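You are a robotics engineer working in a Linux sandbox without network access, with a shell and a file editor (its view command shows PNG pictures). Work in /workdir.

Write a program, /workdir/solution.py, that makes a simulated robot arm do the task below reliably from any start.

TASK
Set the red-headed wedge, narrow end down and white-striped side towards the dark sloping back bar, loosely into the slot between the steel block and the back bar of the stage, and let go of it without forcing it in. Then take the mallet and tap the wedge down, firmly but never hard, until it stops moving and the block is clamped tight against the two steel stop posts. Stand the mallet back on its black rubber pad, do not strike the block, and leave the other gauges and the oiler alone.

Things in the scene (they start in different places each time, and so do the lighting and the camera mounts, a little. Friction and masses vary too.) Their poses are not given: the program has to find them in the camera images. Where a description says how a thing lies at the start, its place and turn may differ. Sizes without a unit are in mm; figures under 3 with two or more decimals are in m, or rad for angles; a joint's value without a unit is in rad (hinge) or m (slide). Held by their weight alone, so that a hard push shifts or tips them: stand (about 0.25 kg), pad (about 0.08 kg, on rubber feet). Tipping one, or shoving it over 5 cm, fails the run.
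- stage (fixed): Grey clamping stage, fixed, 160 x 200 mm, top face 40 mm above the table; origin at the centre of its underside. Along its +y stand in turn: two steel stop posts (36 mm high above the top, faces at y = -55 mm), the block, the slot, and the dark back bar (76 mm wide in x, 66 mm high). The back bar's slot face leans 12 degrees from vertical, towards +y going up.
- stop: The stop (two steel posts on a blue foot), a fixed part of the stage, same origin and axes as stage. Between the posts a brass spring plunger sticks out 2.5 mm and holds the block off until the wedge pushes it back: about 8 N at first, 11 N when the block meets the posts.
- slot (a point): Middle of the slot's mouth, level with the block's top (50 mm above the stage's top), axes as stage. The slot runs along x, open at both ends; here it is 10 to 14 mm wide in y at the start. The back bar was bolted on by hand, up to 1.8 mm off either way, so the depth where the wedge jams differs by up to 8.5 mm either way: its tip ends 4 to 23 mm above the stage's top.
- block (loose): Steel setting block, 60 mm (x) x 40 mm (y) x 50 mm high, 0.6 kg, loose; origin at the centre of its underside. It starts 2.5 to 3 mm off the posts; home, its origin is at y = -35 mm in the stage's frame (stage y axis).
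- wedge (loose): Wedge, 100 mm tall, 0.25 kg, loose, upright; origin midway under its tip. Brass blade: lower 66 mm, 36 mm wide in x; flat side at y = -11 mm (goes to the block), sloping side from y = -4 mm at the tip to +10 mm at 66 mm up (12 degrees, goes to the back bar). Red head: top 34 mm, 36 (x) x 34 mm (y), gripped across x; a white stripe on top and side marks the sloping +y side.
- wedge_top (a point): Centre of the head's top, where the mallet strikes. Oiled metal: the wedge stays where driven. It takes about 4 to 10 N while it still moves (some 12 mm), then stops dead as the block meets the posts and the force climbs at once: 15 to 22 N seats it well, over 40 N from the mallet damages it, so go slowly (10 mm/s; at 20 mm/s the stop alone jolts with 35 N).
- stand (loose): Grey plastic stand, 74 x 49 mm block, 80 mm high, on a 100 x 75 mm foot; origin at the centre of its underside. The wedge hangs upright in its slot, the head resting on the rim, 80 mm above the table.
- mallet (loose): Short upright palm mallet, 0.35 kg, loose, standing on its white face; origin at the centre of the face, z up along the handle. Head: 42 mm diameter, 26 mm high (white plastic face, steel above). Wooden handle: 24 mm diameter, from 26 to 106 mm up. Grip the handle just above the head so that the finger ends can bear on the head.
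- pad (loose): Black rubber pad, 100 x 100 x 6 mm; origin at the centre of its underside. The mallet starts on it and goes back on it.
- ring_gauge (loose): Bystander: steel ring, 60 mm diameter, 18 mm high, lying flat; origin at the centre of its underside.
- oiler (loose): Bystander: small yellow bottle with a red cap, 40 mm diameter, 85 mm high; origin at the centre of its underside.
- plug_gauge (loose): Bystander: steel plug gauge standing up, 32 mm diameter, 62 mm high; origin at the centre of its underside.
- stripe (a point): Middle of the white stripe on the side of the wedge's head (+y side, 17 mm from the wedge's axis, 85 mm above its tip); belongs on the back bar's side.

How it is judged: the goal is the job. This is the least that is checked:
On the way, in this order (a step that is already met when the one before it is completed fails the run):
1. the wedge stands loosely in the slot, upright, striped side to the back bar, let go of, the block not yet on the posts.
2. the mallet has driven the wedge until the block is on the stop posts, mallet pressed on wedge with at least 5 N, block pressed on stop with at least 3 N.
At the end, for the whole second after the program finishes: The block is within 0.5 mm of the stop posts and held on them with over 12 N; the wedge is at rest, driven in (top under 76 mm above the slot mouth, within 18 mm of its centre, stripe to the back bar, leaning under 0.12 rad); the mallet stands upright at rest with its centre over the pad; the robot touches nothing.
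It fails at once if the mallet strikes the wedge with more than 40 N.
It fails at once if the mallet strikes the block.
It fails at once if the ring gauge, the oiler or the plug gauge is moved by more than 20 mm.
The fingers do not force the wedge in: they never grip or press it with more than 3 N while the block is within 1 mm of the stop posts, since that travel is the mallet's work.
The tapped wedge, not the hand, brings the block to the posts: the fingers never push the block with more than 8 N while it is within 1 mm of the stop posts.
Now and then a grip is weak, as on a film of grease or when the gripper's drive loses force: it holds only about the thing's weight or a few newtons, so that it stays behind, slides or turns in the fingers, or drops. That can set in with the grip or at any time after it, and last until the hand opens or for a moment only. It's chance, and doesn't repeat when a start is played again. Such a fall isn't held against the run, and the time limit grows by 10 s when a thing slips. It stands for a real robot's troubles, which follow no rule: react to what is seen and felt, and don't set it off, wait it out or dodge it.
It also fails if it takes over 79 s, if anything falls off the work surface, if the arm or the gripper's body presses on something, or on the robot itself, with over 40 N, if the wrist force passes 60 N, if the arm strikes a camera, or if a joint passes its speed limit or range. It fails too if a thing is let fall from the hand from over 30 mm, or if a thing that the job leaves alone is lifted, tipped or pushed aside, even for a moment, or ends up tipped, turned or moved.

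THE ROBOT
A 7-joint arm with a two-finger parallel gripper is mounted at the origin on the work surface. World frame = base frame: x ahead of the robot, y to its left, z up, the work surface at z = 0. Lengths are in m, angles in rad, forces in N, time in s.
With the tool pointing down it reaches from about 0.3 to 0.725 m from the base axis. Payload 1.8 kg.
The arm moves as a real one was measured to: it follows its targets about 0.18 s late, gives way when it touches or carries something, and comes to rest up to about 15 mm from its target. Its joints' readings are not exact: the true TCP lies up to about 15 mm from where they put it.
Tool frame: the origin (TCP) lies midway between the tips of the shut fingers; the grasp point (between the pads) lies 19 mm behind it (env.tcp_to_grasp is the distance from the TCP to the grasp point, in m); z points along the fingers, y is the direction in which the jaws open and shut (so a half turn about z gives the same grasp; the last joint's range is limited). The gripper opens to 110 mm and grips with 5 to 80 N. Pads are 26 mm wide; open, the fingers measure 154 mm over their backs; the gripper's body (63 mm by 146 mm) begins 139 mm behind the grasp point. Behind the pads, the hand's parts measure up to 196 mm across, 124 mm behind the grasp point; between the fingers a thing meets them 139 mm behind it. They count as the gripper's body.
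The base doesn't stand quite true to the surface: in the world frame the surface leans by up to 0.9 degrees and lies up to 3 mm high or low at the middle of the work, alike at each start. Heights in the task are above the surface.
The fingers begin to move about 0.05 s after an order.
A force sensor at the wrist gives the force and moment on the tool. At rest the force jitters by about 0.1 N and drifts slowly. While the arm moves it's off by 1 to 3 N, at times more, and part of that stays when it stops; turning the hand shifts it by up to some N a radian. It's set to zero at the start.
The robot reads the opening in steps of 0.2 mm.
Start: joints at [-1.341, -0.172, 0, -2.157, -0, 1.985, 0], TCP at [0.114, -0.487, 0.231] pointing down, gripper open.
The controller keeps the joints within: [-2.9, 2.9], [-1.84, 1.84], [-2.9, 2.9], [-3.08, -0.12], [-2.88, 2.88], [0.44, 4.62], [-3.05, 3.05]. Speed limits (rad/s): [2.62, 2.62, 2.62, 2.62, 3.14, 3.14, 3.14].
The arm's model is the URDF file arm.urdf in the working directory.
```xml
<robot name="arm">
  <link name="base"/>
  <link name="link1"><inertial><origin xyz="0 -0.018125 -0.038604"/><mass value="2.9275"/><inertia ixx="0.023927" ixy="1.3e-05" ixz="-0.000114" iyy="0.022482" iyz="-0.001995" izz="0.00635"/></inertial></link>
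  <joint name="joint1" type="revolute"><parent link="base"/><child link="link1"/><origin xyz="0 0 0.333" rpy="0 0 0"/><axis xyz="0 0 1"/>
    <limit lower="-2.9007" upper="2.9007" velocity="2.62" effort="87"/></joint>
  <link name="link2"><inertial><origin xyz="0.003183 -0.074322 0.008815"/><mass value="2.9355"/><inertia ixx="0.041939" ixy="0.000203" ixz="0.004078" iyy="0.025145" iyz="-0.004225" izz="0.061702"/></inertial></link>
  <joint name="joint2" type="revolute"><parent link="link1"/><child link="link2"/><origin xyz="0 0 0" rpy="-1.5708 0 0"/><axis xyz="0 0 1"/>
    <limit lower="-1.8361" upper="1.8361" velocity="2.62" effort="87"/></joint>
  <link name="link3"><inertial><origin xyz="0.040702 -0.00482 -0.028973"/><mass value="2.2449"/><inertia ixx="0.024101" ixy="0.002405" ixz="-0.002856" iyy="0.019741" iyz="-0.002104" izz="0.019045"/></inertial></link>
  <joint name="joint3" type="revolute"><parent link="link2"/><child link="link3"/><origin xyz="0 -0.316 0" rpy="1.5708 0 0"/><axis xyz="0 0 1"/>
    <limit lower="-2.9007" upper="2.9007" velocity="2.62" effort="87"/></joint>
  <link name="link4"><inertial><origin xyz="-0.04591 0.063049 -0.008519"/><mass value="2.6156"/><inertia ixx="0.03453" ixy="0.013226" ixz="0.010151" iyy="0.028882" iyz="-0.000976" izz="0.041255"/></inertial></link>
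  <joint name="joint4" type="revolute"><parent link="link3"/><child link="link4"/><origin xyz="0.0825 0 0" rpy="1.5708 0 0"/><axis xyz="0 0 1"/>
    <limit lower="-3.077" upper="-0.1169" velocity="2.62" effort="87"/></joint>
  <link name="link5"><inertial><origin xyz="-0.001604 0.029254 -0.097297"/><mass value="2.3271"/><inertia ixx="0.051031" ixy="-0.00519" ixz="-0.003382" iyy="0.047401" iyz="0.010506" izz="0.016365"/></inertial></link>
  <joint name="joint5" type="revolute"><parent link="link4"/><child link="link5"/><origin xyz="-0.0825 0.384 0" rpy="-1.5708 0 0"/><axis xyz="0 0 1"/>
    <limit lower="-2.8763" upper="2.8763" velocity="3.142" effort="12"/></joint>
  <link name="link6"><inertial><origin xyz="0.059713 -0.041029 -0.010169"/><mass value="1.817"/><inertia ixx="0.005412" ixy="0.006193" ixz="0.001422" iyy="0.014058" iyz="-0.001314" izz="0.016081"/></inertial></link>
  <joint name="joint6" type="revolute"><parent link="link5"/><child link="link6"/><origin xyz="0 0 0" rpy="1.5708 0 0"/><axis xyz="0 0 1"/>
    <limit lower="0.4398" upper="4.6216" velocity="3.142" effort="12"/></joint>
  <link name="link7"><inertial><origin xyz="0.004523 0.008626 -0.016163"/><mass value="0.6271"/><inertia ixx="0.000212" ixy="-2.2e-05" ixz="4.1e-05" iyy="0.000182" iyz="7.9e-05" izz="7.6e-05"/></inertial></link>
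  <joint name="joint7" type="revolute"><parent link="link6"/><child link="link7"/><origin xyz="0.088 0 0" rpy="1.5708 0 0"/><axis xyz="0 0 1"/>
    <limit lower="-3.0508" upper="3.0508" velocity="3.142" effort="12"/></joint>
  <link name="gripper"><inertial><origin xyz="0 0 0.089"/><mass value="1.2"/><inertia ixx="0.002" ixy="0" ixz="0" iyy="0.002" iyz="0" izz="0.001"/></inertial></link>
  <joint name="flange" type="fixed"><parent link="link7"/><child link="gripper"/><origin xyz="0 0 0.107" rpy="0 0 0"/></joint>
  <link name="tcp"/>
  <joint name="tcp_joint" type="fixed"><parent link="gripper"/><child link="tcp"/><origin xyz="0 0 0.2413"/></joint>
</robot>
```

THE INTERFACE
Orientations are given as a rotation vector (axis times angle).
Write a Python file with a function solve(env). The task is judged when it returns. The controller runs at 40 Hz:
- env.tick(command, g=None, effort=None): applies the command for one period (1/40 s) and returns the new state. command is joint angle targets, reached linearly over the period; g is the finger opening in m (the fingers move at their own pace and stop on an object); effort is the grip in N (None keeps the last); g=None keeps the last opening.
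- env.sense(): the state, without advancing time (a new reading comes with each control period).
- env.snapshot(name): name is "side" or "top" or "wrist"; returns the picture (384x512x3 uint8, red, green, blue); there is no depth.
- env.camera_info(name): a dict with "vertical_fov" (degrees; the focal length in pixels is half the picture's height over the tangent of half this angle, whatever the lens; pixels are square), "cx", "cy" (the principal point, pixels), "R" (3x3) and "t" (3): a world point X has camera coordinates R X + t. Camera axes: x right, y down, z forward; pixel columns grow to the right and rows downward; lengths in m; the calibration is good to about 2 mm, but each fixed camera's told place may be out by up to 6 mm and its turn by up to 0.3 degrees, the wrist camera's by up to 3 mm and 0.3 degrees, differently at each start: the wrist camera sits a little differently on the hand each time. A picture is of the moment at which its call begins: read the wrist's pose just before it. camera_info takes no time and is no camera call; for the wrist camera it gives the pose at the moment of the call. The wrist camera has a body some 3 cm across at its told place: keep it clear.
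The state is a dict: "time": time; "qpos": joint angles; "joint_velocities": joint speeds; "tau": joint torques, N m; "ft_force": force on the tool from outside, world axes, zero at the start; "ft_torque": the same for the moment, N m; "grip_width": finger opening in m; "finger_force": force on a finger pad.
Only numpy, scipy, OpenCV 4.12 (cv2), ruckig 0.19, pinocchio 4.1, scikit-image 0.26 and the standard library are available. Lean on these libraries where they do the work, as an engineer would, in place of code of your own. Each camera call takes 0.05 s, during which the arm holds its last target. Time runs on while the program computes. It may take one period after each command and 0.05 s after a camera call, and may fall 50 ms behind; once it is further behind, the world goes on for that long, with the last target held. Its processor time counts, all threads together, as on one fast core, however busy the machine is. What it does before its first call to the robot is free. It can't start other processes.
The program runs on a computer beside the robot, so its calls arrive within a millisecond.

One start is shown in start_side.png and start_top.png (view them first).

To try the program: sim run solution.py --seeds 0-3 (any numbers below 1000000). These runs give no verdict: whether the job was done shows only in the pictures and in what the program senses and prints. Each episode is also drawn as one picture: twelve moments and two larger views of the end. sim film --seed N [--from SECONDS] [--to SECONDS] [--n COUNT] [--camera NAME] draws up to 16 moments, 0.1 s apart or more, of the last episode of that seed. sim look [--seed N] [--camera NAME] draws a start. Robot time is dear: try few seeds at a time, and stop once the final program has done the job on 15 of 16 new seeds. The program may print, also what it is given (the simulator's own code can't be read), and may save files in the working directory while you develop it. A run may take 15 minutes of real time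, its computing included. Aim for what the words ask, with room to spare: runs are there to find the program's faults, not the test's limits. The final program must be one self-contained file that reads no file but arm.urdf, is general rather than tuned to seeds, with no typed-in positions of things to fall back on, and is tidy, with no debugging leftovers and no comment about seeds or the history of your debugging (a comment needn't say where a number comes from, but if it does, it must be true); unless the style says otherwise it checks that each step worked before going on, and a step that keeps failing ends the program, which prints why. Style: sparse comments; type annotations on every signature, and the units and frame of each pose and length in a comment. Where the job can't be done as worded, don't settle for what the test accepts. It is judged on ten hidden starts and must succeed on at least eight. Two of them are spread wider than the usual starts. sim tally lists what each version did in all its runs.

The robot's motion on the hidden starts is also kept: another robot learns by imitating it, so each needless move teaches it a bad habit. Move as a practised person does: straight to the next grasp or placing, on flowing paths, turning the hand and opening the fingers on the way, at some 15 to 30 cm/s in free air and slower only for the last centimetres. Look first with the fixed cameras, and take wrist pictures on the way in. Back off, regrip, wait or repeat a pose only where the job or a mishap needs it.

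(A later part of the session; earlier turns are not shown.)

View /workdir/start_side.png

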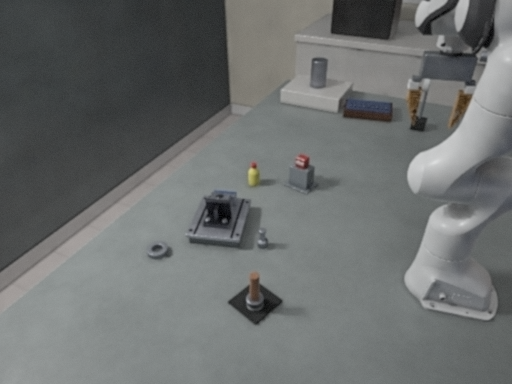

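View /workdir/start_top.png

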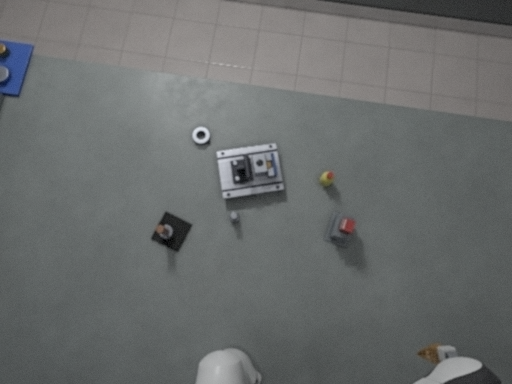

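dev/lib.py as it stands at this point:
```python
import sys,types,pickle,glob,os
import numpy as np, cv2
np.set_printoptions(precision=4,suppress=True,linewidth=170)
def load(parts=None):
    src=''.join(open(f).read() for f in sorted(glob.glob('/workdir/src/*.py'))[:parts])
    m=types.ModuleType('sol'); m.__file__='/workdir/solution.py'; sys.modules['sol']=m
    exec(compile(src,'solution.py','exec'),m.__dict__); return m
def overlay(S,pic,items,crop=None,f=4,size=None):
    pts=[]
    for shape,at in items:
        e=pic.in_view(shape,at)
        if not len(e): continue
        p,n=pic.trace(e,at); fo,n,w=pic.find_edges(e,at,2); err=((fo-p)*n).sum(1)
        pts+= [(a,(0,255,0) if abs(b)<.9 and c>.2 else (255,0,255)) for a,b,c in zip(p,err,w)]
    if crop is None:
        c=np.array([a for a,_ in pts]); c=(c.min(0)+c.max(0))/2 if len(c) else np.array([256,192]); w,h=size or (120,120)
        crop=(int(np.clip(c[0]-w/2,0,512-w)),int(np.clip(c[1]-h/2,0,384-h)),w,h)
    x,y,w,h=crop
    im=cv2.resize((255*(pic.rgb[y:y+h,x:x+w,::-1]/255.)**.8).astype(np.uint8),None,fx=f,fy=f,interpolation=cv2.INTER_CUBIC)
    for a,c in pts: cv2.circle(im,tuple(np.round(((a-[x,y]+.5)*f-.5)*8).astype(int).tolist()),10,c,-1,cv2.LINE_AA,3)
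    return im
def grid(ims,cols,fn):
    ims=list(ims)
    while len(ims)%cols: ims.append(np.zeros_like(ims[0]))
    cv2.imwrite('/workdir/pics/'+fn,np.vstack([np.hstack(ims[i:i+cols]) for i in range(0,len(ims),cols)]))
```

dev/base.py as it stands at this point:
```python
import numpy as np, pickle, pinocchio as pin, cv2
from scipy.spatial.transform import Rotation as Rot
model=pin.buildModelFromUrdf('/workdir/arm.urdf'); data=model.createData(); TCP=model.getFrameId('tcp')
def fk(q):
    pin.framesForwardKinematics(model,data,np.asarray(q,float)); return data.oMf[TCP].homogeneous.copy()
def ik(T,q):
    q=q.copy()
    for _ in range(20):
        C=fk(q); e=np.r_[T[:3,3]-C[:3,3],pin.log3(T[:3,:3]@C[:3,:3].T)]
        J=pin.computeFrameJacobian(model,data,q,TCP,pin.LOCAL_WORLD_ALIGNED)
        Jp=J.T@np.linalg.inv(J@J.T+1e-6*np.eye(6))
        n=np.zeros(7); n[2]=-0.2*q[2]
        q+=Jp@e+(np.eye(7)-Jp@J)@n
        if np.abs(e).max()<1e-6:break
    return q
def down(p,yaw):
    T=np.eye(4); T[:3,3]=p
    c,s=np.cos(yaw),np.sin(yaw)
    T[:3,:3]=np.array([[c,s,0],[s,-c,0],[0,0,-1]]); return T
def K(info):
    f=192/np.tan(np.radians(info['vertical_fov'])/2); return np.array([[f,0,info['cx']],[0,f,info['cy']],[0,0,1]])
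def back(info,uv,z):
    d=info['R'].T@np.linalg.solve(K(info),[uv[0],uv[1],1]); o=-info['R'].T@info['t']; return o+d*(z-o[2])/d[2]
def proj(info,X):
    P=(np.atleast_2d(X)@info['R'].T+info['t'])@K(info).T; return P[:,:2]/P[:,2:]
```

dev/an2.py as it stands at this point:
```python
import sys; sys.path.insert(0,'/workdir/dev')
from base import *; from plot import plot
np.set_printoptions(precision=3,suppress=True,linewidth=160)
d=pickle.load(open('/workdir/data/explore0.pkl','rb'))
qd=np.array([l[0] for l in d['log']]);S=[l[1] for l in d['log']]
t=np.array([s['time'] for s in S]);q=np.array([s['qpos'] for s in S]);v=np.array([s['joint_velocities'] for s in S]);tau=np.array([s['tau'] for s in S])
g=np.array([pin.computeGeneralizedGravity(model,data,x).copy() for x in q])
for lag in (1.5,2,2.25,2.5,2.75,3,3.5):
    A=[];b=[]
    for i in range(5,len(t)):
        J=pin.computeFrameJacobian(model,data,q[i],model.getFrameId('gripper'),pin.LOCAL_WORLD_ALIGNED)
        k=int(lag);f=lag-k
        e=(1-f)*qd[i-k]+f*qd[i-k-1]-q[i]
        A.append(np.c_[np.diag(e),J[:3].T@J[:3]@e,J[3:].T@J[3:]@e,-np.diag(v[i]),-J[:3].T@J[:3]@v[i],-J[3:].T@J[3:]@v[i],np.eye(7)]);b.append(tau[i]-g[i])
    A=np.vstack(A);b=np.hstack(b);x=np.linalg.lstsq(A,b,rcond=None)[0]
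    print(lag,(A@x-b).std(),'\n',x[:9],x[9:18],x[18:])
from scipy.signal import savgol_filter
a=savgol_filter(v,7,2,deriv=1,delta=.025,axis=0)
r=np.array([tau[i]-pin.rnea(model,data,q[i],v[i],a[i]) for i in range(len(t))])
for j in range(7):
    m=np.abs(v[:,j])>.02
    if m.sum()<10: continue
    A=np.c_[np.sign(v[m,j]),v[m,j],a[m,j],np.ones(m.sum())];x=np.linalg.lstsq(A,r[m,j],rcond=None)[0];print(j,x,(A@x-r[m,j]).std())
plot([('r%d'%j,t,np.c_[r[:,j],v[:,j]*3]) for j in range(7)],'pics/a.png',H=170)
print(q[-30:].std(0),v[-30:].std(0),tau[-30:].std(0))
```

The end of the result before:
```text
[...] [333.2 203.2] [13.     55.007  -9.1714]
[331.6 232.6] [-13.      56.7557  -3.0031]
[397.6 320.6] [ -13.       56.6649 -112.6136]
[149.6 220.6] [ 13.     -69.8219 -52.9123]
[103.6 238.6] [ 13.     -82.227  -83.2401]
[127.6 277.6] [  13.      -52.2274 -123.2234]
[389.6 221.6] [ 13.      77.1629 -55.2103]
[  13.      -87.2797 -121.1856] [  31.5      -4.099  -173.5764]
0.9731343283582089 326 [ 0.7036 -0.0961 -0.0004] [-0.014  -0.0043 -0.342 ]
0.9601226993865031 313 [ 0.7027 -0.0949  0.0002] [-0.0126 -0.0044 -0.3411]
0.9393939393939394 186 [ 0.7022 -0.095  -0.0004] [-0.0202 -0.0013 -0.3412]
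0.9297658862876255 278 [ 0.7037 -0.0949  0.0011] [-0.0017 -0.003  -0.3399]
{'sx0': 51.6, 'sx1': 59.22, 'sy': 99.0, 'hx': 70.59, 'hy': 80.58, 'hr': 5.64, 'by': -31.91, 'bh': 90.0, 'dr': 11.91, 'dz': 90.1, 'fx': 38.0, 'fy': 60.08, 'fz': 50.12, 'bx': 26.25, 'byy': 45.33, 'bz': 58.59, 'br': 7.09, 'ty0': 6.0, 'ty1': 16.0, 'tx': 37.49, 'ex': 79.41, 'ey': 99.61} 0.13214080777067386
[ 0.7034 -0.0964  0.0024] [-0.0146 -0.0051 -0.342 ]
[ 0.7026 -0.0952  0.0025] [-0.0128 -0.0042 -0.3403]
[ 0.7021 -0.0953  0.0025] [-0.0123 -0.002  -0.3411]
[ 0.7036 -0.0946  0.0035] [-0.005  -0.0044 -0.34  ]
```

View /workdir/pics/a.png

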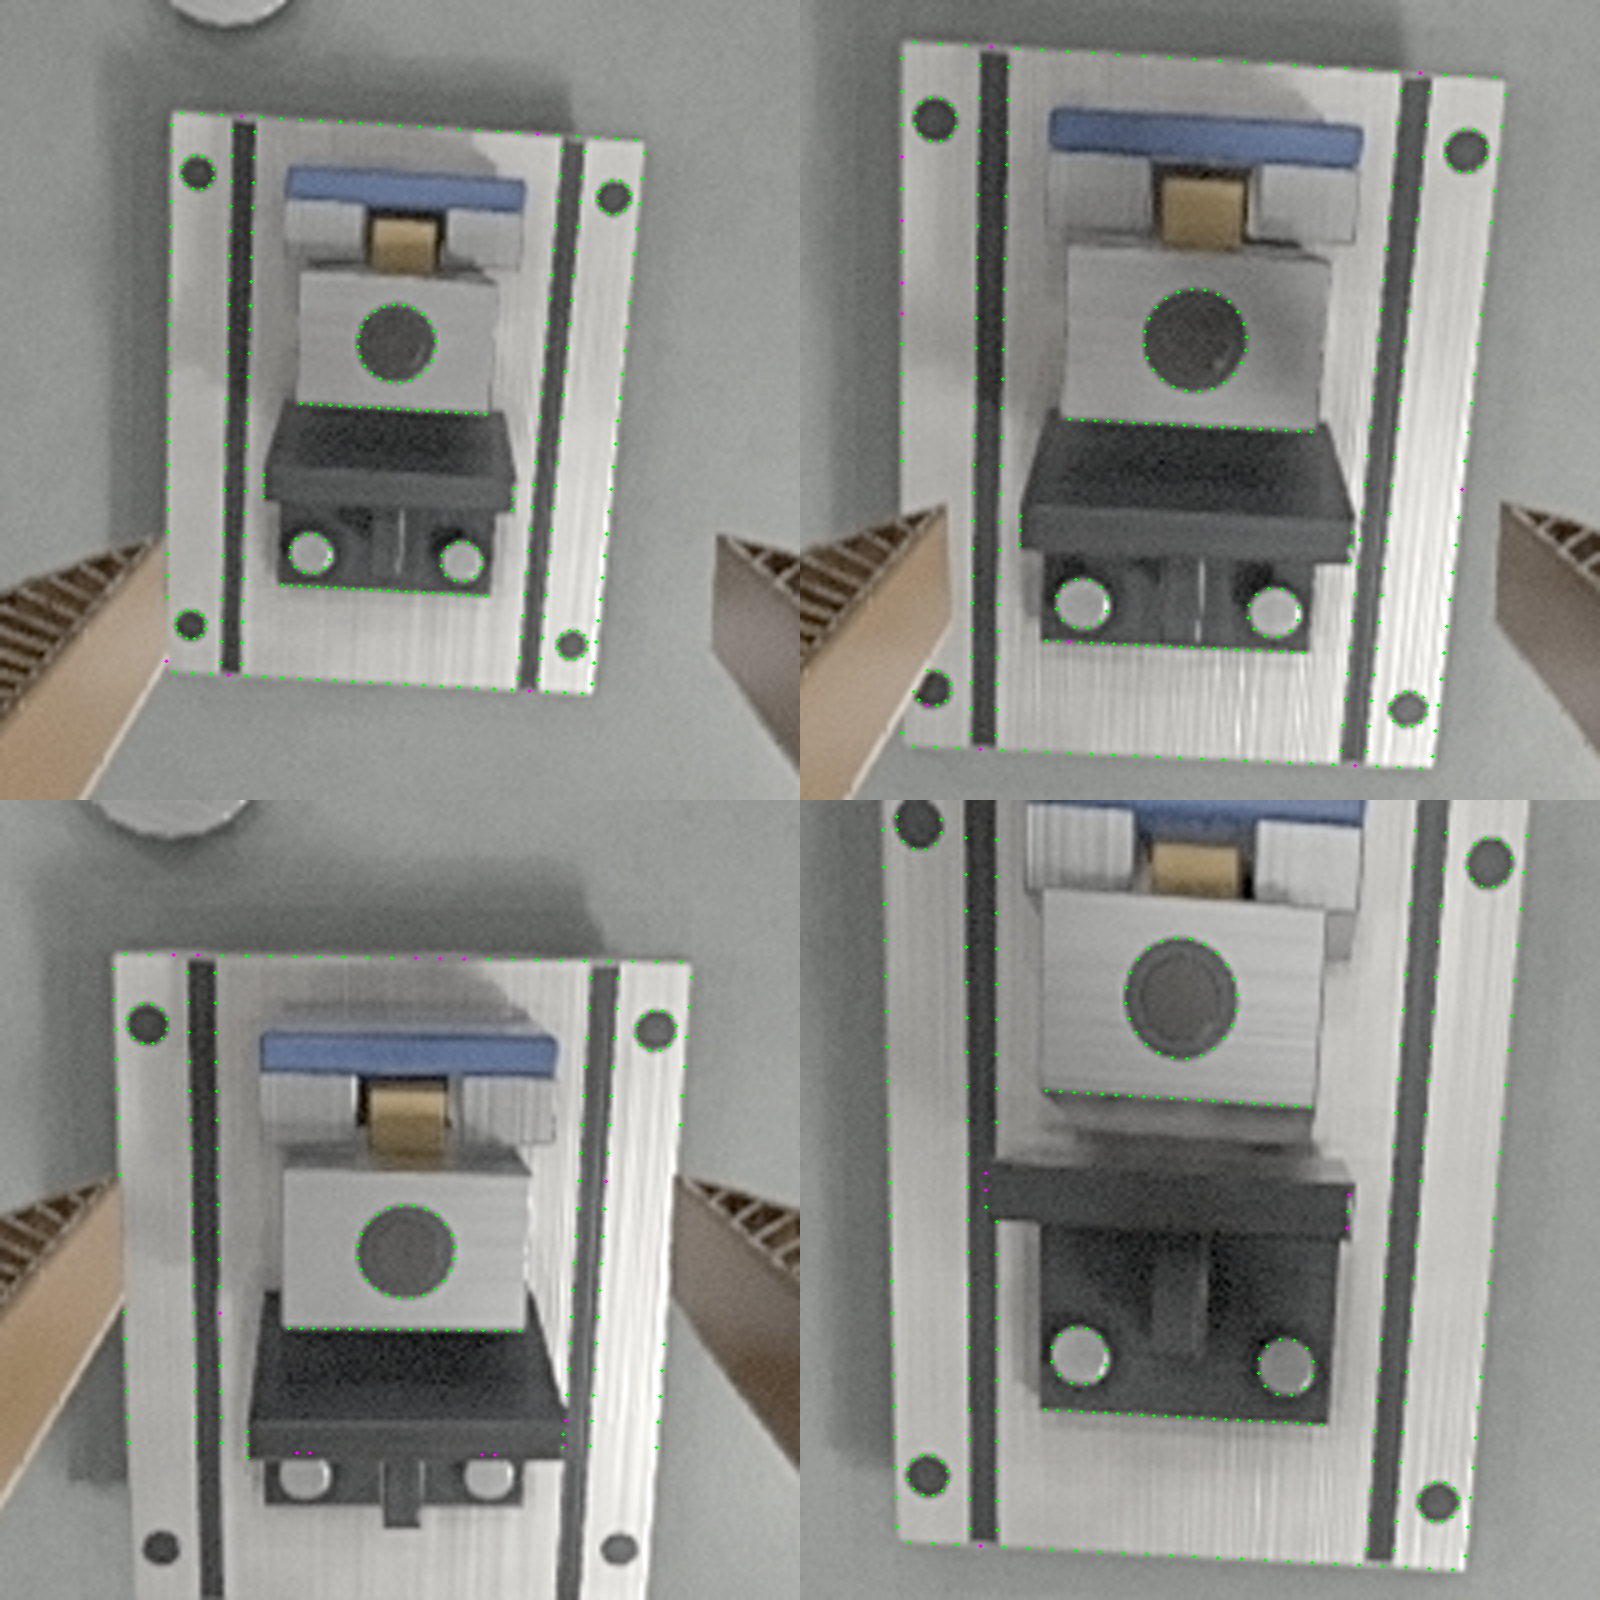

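```bash
cd /workdir; cat > src/c_models.py <<'E'
# ---------------------------------------------------------------- the things (outlines in mm)


def make_stage() -> Shape:
    shape = mark(rect(-80, 80, -100, 100, 40), DARK, -1) + box(37, -82, -55, 40, 76)
    for side in (-1, 1):
        shape += mark(rect(side * 55.9 - 3.8, side * 55.9 + 3.8, -98, 98, 40), DARK, sides=(1, 3))
        for end in (-1, 1):
            shape += mark(circle(side * 71, end * 81, 40, 5.6, 12), DARK)
    return shape


def make_bar() -> Shape:
    """Back bar with its foot and bolts, in the stage's frame."""
    foot, top = rect(-38, 38, -11, -1, 40), rect(-38, 38, 3.1, 13.3, 106)
    shape = solid(foot, top) + mark(rect(-38, 38, 20, 60, 50), DARK, sides=(1, 2, 3))
    shape += mark(top, DARK, sides=(1, 3))
    for side in (-1, 1):
        shape += mark(circle(side * 26.4, 45, 58.5, 7, 12), DARK, -1)
    return shape


def make_block(y: float) -> Shape:
    """The block, y mm along the stage, in the stage's frame."""
    return (box(30, y - 20, y + 20, 40, 90) + mark(circle(0, y, 90, 12), DARK)
            + mark(rect(-30, 30, y - 20, y + 20, 90), DARK, -1, sides=(2,)))


def make_wedge() -> Shape:
    shape = box(18, -17, 17, 66, 100, RED)
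    shape += solid(rect(-18, 18, -11, -4, 0), rect(-18, 18, -11, 10, 66), WARM)
    shape += mark(rect(-15.5, 15.5, 9.5, 15.5, 100), DARK, -1)
    side = np.array([[-15.5, 17, 80], [15.5, 17, 80], [15.5, 17, 90], [-15.5, 17, 90]])
    return shape + mark(side, DARK, -1)


def make_mallet() -> Shape:
    return (cylinder(21, 0, 26) + mark(circle(0, 0, 26, 21), DARK, -1)
            + cylinder(12, 26, 106, WARM) + mark(circle(0, 0, 106, 12), WARM))


def make_hand(opening: float) -> Shape:
    """Fingers and body in the tool frame, at an opening in m."""
    shape, inner = box(33, -100, 100, -230, -158), opening / MM / 2
    for side in (-1, 1):
        tip = rect(-13, 13, side * inner, side * (inner + 2), 0)
        shape += solid(tip, rect(-13, 13, side * inner, side * (inner + 48), -135))
    return shape


def make_fingertips(opening: float) -> Shape:
    """Outline of the fingers' ends as the wrist camera sees it; tool frame, opening in m."""
    shape = Shape()
    for side in (-1, 1):
        y, seen = side * opening / MM / 2, (Z, -Z)
        shape += edge((-12, y, 0), (12, y, 0), -side * Y, seen, WARM)
        shape += edge((-12.9, y, -3), (-12.9, y, -80), -X, seen, WARM)
        shape += edge((12.9, y + side * 2.0, -3), (12.9, y + side * 19.5, -52), X, seen, WARM)
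    return shape


BLOCK_START, BLOCK_HOME = -32.25 * MM, -35 * MM  # stage frame, y
STAGE, BAR, BLOCK = make_stage(), make_bar(), make_block(BLOCK_START / MM)
WEDGE, MALLET, PAD = make_wedge(), make_mallet(), box(50, -50, 50, 2, 6, DARK)


E
cat > dev/an4.py <<'E'
import sys; sys.path.insert(0,'/workdir/dev')
from lib import *; import base,time
S=load(3); from sol import *
d=pickle.load(open('/workdir/data/explore0.pkl','rb'))
P={(p['name'],p['tag']):p for p in d['pics']}
p=P['wrist','start']; M=inverse(base.fk(p['state']['qpos']))@Picture.told_pose(p['info'])
ims=[];O=[]
F=make_fingertips(.1105); R=[]
for s in range(24):
    pic=Picture(cv2.imread(f'/workdir/looks/wrist_{s}.png')[...,::-1].copy(),p['info'],M)
    t=time.process_time(); f=pic.fit(F,pose(),[.002]*3+[.003]*3,6,pivot=-.22); t=time.process_time()-t
    print(s,round(f.support,2),f.count,f.pose[:3,3]*1e3,pin.log3(f.pose[:3,:3]),round(t,4)); O.append(np.r_[f.pose[:3,3]*1e3,pin.log3(f.pose[:3,:3])*1e3])
    px,n=pic.trace(F.edges,f.pose); R.append(((pic.find_edges(F.edges,f.pose,3)[0]-px)*n).sum(1))
    if s<2: ims.append(overlay(S,pic,[(F,f.pose)],(110,190,300,120),5))
print(np.mean(O,0),np.std(O,0)); print(np.median(R,0).reshape(2,-1).round(1))
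grid(ims,1,'a.png')
ims=[]
for t in ('wedge22','wedge14','g36'):
    p=P['wrist',t]; pic=Picture(p['img'],p['info']); pic.screens=[(make_hand(p['state']['grip_width']),base.fk(p['state']['qpos']))]
    f=pic.fit(WEDGE+box(37,-24,24,-14,66),pose((.603,.221,.014),(0,0,-.25)),[.02,.02,.01,.015,.015,.2],20,.1); print(f.support,f.count,f.pose[:3,3],pin.log3(f.pose[:3,:3]))
    ims.append(overlay(S,pic,[(WEDGE+box(37,-24,24,-14,66),f.pose)],size=(100,100),f=6))
for t in ('mallet22','mallet14'):
    p=P['wrist',t]; pic=Picture(p['img'],p['info']); pic.screens=[(make_hand(p['state']['grip_width']),base.fk(p['state']['qpos']))]
    f=pic.fit(MALLET,pose((.4186,-.23,.006)),[.02,.02,.01,.015,.015,.01],20); print(f.support,f.count,f.pose[:3,3],pin.log3(f.pose[:3,:3]))
    g=pic.fit(PAD,pose((.4186,-.23,0),(0,0,-.05)),[.02,.02,.01,.015,.015,.1],20); print('pad',g.support,g.count,g.pose[:3,3],pin.log3(g.pose[:3,:3]))
    ims.append(overlay(S,pic,[(MALLET,f.pose),(PAD,g.pose)],size=(100,100),f=6))
grid(ims,3,'b.png')
E
python dev/an4.py
```

View /workdir/pics/a.png

View /workdir/pics/b.png

```text
0 0.71 70 [-1.2234  1.6577 -0.5526] [ 0.     -0.0004 -0.0004] 0.0049
1 0.67 66 [-0.9113 -0.7189 -0.3199] [ 0.0006 -0.0003 -0.0001] 0.0032
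2 0.74 73 [-1.3694  1.3325 -0.4017] [-0.0015 -0.0005  0.0003] 0.0032
3 0.72 71 [ 0.5029  0.8644 -0.7459] [-0.0005 -0.      0.0002] 0.0034
4 0.5 49 [1.5844 1.3906 0.982 ] [-0.0005  0.0006 -0.0002] 0.0032
5 0.66 65 [2.6756 1.5825 0.7078] [-0.0008  0.001  -0.    ] 0.0042
6 0.61 60 [ 0.4044  2.1661 -1.4025] [-0.0002  0.0001 -0.0008] 0.0033
7 0.65 64 [ 0.336   0.266  -0.5145] [-0.0005 -0.0001  0.0003] 0.0032
8 0.77 75 [0.2035 0.088  0.1755] [-0.0004 -0.0003  0.0005] 0.003
9 0.62 61 [ 0.7812  2.2336 -0.1433] [-0.0009  0.0003 -0.0001] 0.0031
10 0.72 71 [-0.9298 -0.9155  0.8383] [ 0.0006 -0.0003 -0.0001] 0.0039
11 0.34 33 [-1.2201  2.456   0.3799] [-0.0011 -0.0005 -0.0004] 0.003
12 0.78 76 [ 1.9044  0.8646 -0.8448] [-0.0006  0.0004  0.0003] 0.003
13 0.4 39 [ 0.8042  2.4776 -0.6106] [-0.002   0.0006  0.0004] 0.0031
14 0.65 64 [-0.0653  1.5373  0.0188] [-0.0008 -0.0001 -0.    ] 0.0031
15 0.77 75 [ 0.9441 -1.7235 -0.8488] [ 0.0005 -0.0001 -0.    ] 0.0034
16 0.7 69 [-0.6014  0.5207 -0.2725] [-0.0002 -0.0006  0.0004] 0.0034
17 0.68 67 [ 2.3005  0.4325 -0.5466] [-0.0007  0.0008 -0.    ] 0.0032
18 0.77 75 [-1.1413  1.6762 -1.4463] [-0.0006 -0.0006 -0.0004] 0.0032
19 0.83 81 [ 0.6019 -0.6737  0.464 ] [-0.0005  0.0002  0.0007] 0.0031
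20 0.55 54 [ 0.9569  1.2225 -0.4007] [-0.0003  0.0001 -0.0004] 0.0034
21 0.65 64 [ 1.7251  1.2826 -0.9035] [-0.0016  0.001   0.0003] 0.003
22 0.72 71 [-0.2227  1.503   0.8082] [-0.0008  0.0001 -0.0003] 0.0032
23 0.85 83 [-0.1432  1.4039 -1.5821] [-0.001  -0.0005  0.0001] 0.0033
[ 0.329   0.9553 -0.2984 -0.566   0.0394  0.0047] [1.1412 1.0852 0.7131 0.6179 0.4819 0.3472]
[[-0.2 -0.1 -0.1 -0.3 -0.2 -0.3 -0.2  0.1  0.1  0.2  0.2  0.2  0.2  0.2  0.3  0.3  0.2  0.1  0.1  0.3  0.4  0.1  0.1  0.   0.1  0.1  0.2  0.1  0.2  0.1  0.   0.  -1.1
  -0.7 -0.4 -0.2 -0.2  0.3  0.5  0.4  0.5  0.6  0.8  1.6  1.2  1.3  1.7  1.8  2.2]
 [-0.4 -0.4 -0.3 -0.3 -0.4 -0.4 -0.2  0.1  0.1  0.1  0.2  0.3  0.2  0.2  0.2  0.2  0.   0.2  0.3  0.2  0.4  0.1  0.3  0.1  0.2  0.2  0.1  0.1  0.1  0.  -0.   0.1 -1.6
  -1.2 -0.5 -0.1  0.1  0.4  0.3  0.1  0.2  0.6  0.9  1.1  1.   1.1  1.3  1.6  1.3]]
0.717391304347826 66 [0.6126 0.2257 0.0114] [ 0.0009 -0.0037 -0.2536]
0.8260869565217391 76 [0.6111 0.2262 0.0133] [-0.0006 -0.0017 -0.2575]
0.7894736842105263 60 [0.611  0.2266 0.0117] [-0.0021 -0.001  -0.2524]
0.8863636363636364 117 [ 0.4185 -0.2335  0.0048] [-0.0142 -0.0012  0.0002]
pad 0.9285714285714286 91 [ 0.4119 -0.237   0.005 ] [-0.0031  0.0003 -0.0639]
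0.8636363636363636 114 [ 0.4182 -0.2329  0.0068] [-0.0175 -0.0039  0.0002]
pad 0.9183673469387755 90 [ 0.4115 -0.2364  0.0057] [-0.0042  0.0006 -0.0613]
```

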